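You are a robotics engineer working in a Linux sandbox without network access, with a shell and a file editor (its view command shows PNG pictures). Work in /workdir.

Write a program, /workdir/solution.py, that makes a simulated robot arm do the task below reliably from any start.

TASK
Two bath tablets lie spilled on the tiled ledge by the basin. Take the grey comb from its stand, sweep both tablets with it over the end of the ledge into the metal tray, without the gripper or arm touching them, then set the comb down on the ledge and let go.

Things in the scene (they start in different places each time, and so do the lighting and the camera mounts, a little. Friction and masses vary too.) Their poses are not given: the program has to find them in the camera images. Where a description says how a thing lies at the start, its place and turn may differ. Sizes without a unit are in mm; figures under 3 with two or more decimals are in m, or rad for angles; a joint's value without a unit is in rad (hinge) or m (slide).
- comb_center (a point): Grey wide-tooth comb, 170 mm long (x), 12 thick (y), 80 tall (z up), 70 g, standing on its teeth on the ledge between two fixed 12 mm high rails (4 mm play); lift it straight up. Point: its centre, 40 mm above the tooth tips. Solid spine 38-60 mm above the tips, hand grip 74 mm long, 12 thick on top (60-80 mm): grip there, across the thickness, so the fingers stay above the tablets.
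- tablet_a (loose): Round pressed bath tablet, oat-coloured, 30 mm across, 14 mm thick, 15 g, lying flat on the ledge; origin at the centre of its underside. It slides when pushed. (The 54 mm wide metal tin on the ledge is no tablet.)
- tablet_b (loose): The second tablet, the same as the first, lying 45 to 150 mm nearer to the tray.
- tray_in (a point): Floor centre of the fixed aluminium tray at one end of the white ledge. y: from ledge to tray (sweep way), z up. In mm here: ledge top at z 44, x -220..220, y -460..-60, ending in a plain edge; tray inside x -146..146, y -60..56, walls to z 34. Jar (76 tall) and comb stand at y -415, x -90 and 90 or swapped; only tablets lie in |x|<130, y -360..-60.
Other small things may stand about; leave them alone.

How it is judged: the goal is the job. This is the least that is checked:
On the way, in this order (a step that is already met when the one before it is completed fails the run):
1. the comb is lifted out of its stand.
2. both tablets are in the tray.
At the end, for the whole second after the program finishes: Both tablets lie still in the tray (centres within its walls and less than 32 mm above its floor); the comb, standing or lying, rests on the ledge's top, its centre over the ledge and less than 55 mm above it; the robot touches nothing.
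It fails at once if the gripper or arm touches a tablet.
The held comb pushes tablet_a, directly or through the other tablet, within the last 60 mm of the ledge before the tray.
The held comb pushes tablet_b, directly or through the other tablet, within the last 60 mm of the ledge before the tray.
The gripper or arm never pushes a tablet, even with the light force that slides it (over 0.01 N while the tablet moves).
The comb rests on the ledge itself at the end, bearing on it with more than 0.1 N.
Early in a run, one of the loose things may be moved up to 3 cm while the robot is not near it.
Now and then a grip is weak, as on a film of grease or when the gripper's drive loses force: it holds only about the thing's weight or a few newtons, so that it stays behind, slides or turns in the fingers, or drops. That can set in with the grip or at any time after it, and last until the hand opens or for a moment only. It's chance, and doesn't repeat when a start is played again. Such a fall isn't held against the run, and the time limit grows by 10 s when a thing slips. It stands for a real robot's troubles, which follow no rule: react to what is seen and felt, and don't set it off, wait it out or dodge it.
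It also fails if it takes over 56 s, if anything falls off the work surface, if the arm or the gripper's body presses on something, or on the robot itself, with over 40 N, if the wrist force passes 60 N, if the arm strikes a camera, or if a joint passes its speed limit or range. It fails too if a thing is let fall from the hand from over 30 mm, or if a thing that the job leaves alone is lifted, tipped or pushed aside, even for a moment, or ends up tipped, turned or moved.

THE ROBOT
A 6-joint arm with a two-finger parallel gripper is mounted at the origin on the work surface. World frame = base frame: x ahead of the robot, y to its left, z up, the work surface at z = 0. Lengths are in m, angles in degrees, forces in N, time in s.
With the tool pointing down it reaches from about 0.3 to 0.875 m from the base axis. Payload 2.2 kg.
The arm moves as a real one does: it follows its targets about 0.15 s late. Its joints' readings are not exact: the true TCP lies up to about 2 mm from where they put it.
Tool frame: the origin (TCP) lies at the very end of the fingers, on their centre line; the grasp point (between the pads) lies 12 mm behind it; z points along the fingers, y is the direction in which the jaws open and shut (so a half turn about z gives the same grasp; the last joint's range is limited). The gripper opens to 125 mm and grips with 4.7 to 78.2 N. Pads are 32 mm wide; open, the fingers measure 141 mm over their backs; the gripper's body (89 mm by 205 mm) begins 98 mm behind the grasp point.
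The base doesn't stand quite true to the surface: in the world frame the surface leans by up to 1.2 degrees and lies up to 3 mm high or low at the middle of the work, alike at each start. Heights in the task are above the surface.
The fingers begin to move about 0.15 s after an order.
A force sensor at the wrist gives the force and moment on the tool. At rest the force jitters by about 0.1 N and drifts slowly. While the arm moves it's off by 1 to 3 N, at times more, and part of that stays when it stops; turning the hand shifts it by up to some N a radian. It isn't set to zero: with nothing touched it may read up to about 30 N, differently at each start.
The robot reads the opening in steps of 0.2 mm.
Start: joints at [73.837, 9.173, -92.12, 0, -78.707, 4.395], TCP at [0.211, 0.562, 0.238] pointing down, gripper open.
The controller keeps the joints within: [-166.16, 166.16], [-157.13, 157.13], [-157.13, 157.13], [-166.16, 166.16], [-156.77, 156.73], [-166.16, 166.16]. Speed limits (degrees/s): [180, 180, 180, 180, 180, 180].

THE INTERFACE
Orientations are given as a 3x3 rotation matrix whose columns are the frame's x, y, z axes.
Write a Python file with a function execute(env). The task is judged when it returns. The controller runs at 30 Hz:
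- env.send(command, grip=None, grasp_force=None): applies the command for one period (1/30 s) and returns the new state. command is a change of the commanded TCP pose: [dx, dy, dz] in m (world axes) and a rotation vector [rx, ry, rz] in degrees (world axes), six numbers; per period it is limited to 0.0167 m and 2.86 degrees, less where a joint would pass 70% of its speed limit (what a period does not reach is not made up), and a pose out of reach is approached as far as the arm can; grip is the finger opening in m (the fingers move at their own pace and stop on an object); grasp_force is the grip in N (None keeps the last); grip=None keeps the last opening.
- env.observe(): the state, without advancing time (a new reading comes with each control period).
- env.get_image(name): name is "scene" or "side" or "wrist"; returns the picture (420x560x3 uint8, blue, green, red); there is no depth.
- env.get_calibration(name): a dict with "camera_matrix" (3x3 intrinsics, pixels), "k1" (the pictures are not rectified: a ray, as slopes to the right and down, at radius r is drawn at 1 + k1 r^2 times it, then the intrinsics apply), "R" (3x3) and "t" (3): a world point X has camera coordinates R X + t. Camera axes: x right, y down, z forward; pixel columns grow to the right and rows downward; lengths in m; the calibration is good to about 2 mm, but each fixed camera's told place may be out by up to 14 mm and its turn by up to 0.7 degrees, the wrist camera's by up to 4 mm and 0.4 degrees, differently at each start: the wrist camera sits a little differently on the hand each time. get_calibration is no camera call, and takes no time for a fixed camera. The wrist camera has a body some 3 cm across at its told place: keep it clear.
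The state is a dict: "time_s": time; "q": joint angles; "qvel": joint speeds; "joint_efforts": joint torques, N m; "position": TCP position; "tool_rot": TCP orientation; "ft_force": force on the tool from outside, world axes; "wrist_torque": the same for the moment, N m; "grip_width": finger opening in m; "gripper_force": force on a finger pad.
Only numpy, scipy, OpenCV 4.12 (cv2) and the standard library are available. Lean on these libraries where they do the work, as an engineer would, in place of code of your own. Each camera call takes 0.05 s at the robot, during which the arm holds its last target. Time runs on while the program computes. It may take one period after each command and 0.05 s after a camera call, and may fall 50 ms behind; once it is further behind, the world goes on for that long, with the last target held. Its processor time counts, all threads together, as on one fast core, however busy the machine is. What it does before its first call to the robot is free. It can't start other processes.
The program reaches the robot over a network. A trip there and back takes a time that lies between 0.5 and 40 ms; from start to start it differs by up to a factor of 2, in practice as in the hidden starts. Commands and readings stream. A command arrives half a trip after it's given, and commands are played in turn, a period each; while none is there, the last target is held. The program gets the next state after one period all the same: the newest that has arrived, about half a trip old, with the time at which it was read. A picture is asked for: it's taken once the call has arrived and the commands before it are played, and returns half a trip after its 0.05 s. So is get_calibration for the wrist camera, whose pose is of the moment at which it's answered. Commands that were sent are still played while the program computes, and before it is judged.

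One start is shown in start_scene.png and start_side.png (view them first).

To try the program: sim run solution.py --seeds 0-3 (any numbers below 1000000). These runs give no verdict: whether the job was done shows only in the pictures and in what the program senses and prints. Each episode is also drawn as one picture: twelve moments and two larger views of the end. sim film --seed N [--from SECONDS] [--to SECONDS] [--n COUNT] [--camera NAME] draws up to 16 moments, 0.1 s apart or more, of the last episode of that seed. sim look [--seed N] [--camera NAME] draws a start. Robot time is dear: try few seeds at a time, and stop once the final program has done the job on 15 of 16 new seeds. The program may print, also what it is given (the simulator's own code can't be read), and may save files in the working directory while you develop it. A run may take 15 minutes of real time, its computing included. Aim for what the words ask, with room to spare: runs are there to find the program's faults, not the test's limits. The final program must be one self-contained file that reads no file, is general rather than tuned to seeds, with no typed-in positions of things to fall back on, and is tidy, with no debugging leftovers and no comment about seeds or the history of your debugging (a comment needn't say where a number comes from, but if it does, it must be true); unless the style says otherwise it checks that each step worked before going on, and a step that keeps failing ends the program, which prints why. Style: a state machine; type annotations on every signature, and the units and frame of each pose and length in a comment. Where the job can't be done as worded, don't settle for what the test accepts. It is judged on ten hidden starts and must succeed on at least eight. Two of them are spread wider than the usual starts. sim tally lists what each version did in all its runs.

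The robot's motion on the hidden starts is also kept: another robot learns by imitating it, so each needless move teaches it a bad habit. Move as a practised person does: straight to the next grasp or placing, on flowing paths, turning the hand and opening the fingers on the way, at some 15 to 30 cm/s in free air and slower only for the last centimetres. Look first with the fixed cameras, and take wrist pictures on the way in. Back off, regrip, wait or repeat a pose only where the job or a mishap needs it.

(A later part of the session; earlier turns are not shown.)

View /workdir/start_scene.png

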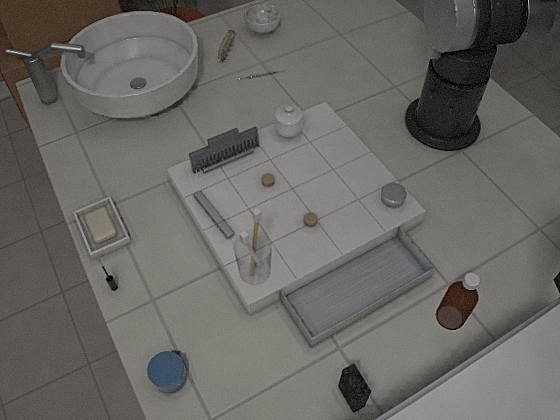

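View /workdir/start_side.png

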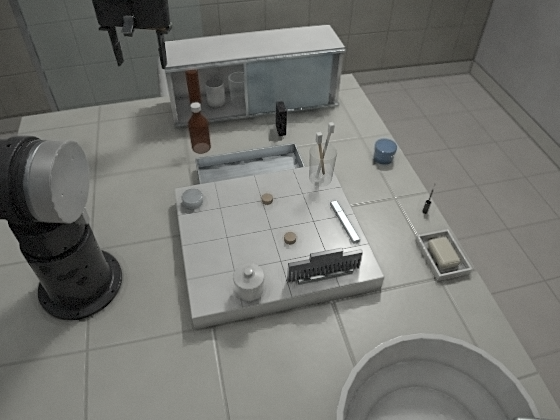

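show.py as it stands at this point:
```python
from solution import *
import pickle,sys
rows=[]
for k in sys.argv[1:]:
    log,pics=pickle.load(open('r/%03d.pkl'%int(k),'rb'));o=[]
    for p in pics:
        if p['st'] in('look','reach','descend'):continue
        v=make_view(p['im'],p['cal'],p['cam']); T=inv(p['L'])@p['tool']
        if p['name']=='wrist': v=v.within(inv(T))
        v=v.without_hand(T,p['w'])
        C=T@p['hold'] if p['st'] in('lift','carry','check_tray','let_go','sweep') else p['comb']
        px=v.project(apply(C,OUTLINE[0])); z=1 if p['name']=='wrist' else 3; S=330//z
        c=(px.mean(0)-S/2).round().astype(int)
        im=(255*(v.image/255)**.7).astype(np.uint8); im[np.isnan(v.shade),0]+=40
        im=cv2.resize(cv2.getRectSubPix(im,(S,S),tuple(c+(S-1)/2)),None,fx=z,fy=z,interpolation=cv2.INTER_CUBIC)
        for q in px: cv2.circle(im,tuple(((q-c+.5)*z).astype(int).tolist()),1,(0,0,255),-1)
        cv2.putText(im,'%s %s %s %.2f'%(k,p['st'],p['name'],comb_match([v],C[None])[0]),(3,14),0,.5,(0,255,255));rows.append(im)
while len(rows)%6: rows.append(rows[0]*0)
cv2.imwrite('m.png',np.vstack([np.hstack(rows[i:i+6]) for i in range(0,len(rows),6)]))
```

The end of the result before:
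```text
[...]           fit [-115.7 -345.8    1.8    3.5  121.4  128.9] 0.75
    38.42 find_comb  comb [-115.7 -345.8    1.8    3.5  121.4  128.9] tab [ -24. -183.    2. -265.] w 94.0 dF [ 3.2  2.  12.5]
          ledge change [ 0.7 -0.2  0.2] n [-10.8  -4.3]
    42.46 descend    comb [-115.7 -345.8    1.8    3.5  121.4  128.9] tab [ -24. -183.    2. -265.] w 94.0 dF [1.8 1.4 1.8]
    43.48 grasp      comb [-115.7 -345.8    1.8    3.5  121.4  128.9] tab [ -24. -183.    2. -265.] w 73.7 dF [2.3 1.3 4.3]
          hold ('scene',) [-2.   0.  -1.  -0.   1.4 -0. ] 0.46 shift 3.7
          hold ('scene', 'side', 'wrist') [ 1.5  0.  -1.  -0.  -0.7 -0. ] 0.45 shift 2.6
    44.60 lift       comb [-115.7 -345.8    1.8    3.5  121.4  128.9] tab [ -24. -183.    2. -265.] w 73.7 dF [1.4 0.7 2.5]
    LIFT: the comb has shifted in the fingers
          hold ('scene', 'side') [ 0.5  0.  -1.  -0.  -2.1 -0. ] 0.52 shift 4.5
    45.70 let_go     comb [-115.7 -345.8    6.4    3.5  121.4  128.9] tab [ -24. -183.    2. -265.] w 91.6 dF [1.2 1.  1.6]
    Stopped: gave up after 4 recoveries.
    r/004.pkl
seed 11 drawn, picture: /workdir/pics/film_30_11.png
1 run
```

```bash
cd /workdir; sim film --seed 11 --from 5.9 --to 17.5 --n 16 --camera side; sed -i 's/check_tray/check_ledge/; s/^while len/rows=rows[:24]\nwhile len/' show.py; python3 show.py 4;  python3 -c "
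import pickle,numpy as np
np.set_printoptions(precision=1,suppress=True,linewidth=200)
log,pics=pickle.load(open('r/004.pkl','rb'))
for n,c,g,s in log:
  if 36.9<s['time_s']<38.5: print(n,'%.2f'%s['time_s'],c[:3]*1e3,s['position']*1e3,s['ft_force'],g,'%.1f %.1f'%(s['grip_width']*1e3,s['gripper_force']))
"; cp $(ls -t pics/* | head -1) f.png
```

View /workdir/m.png

View /workdir/f.png

```text
picture: /workdir/pics/part_0_11.png
let_go 37.06 [-0. -0.  0.] [461.3  54.   99.5] [-5.5  3.3 -4.7] 0.0 6.3 0.0
let_go 37.09 [-0.  -0.   0.2] [461.3  53.9  99.5] [-5.5  3.4 -4.6] 0.0 3.2 0.0
let_go 37.12 [-0.  -0.   0.4] [461.3  53.9  99.5] [-5.5  3.3 -4.4] 0.0 1.6 0.0
let_go 37.16 [-0.  -0.   0.5] [461.4  53.9  99.6] [-5.6  3.4 -4.3] 0.0 0.8 0.0
let_go 37.19 [-0.  -0.   0.5] [461.3  53.8  99.7] [-5.4  3.3 -4.3] 0.0 0.4 0.0
let_go 37.23 [-0.  -0.   0.2] [461.1  53.8  99.8] [-5.6  3.5 -4.4] 0.0 0.4 0.0
let_go 37.26 [ 0.   0.  -0.3] [461.1  53.7 100.1] [-5.8  3.5 -4.8] 0.0 0.4 0.0
let_go 37.29 [ 0.   0.  -0.9] [461.2  53.7 100.4] [-5.7  3.8 -4.1] 0.0 0.4 0.0
let_go 37.33 [ 0.   0.  -1.6] [461.4  53.7 100.8] [-5.4  3.6 -4. ] 0.0 0.4 0.0
let_go 37.36 [ 0.   0.  -2.2] [461.6  53.8 100.9] [-5.   3.4 -3.7] 0.0 0.4 0.0
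let_go 37.39 [ 0.   0.  -2.7] [461.5  53.8 100.8] [-5.3  3.4 -4.1] 0.0 0.4 0.0
let_go 37.42 [ 0.   0.  -2.9] [461.5  53.7 100.4] [-6.4  3.3 -3.6] 0.0 0.4 0.0
let_go 37.46 [ 0.  0. -3.] [462.4  54.   99.7] [-5.7  3.7 -2.9] 0.0 0.4 0.0
let_go 37.49 [ 0.  0. -3.] [463.7  54.2  98.4] [-4.6  3.7 -3.3] 0.0 0.4 0.0
let_go 37.52 [ 0.  0. -3.] [464.2  54.2  96.3] [-5.3  3.1 -3.3] 0.0 0.4 0.0
let_go 37.56 [ 0.  0. -3.] [463.9  54.2  93.4] [-5.4  3.7 -3.7] 0.0 0.4 0.0
let_go 37.59 [ 0.  0. -3.] [463.1  54.1  90. ] [-5.2  3.4 -4.2] 0.0 0.4 0.0
let_go 37.62 [ 0.  0. -3.] [462.4  53.9  86.5] [-5.   3.8 -4.3] 0.0 0.4 0.0
let_go 37.66 [ 0.  0. -3.] [461.9  53.8  83.1] [-5.5  3.4 -5.4] 0.0 0.4 0.0
let_go 37.69 [ 0.   0.  -2.9] [461.7  53.8  79.8] [-5.6  4.  -5. ] 0.0 0.4 0.0
let_go 37.73 [ 0.   0.  -2.6] [461.6  53.7  76.7] [-5.5  3.  -4.5] 0.0 0.4 0.0
let_go 37.76 [ 0.   0.  -2.2] [461.6  53.7  73.6] [-5.8  2.6 -4.1] 0.0 0.4 0.0
let_go 37.79 [ 0.   0.  -1.8] [461.5  53.7  70.7] [-5.   3.3 -4.1] 0.0 0.4 0.0
let_go 37.83 [ 0.   0.  -1.3] [461.5  53.7  67.9] [-5.7  4.  -5.3] 0.0 0.4 0.0
let_go 37.86 [ 0.   0.  -0.8] [461.4  53.7  65.3] [-5.6  3.9 -4.7] 0.0 0.4 0.0
let_go 37.89 [ 0.   0.  -0.4] [461.3  53.6  63.3] [-9.1  8.4 51.2] 0.0 0.4 37.1
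let_go 37.92 [0.  0.  5.9] [462.9  53.8  63.4] [-4.4  4.9 17.9] 0.08 0.4 12.8
let_go 37.96 [0. 0. 0.] [463.   53.8  63.4] [-10.1   4.4  22.3] 0.08 0.4 13.7
let_go 37.99 [0. 0. 0.] [463.   53.8  63.4] [-10.1   4.   19.5] 0.08 0.4 11.9
let_go 38.02 [0. 0. 0.] [463.   53.8  63.4] [-9.1  3.4 15. ] 0.08 0.4 9.7
let_go 38.06 [0. 0. 0.] [463.1  53.8  63.4] [-8.7  3.8 11.7] 0.08 0.8 8.1
let_go 38.09 [0. 0. 0.] [464.6  53.6  63.5] [-1.   2.2  1.4] 0.08 4.9 3.0
let_go 38.12 [0. 0. 0.] [464.3  53.7  63.6] [-4.3  3.2  4.3] 0.08 11.6 4.7
let_go 38.16 [0. 0. 0.] [464.3  53.7  63.7] [-3.4  3.   1.8] 0.08 19.5 2.9
let_go 38.19 [0. 0. 0.] [464.2  53.7  63.7] [-4.5  2.6  4.3] 0.094 28.2 4.5
let_go 38.23 [0. 0. 0.] [464.5  53.7  63.8] [-3.3  3.3  2.1] 0.094 37.0 3.2
let_go 38.26 [0. 0. 0.] [464.4  53.6  63.8] [-3.6  2.6  4.2] 0.094 46.1 4.3
let_go 38.29 [0. 0. 0.] [464.4  53.7  63.9] [-3.5  3.1  4. ] 0.094 55.2 4.2
let_go 38.33 [0. 0. 0.] [464.5  53.7  64. ] [-3.1  3.   4.4] 0.094 64.4 4.3
let_go 38.36 [0. 0. 0.] [464.6  53.7  64. ] [-3.2  2.8  5.1] 0.094 73.5 4.7
let_go 38.39 [0. 0. 0.] [464.6  53.7  64.1] [-3.1  2.9  5.8] 0.094 82.5 4.9
let_go 38.42 [0. 0. 0.] [464.6  53.7  64.2] [-3.2  2.6  6.1] 0.094 88.3 5.2
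```

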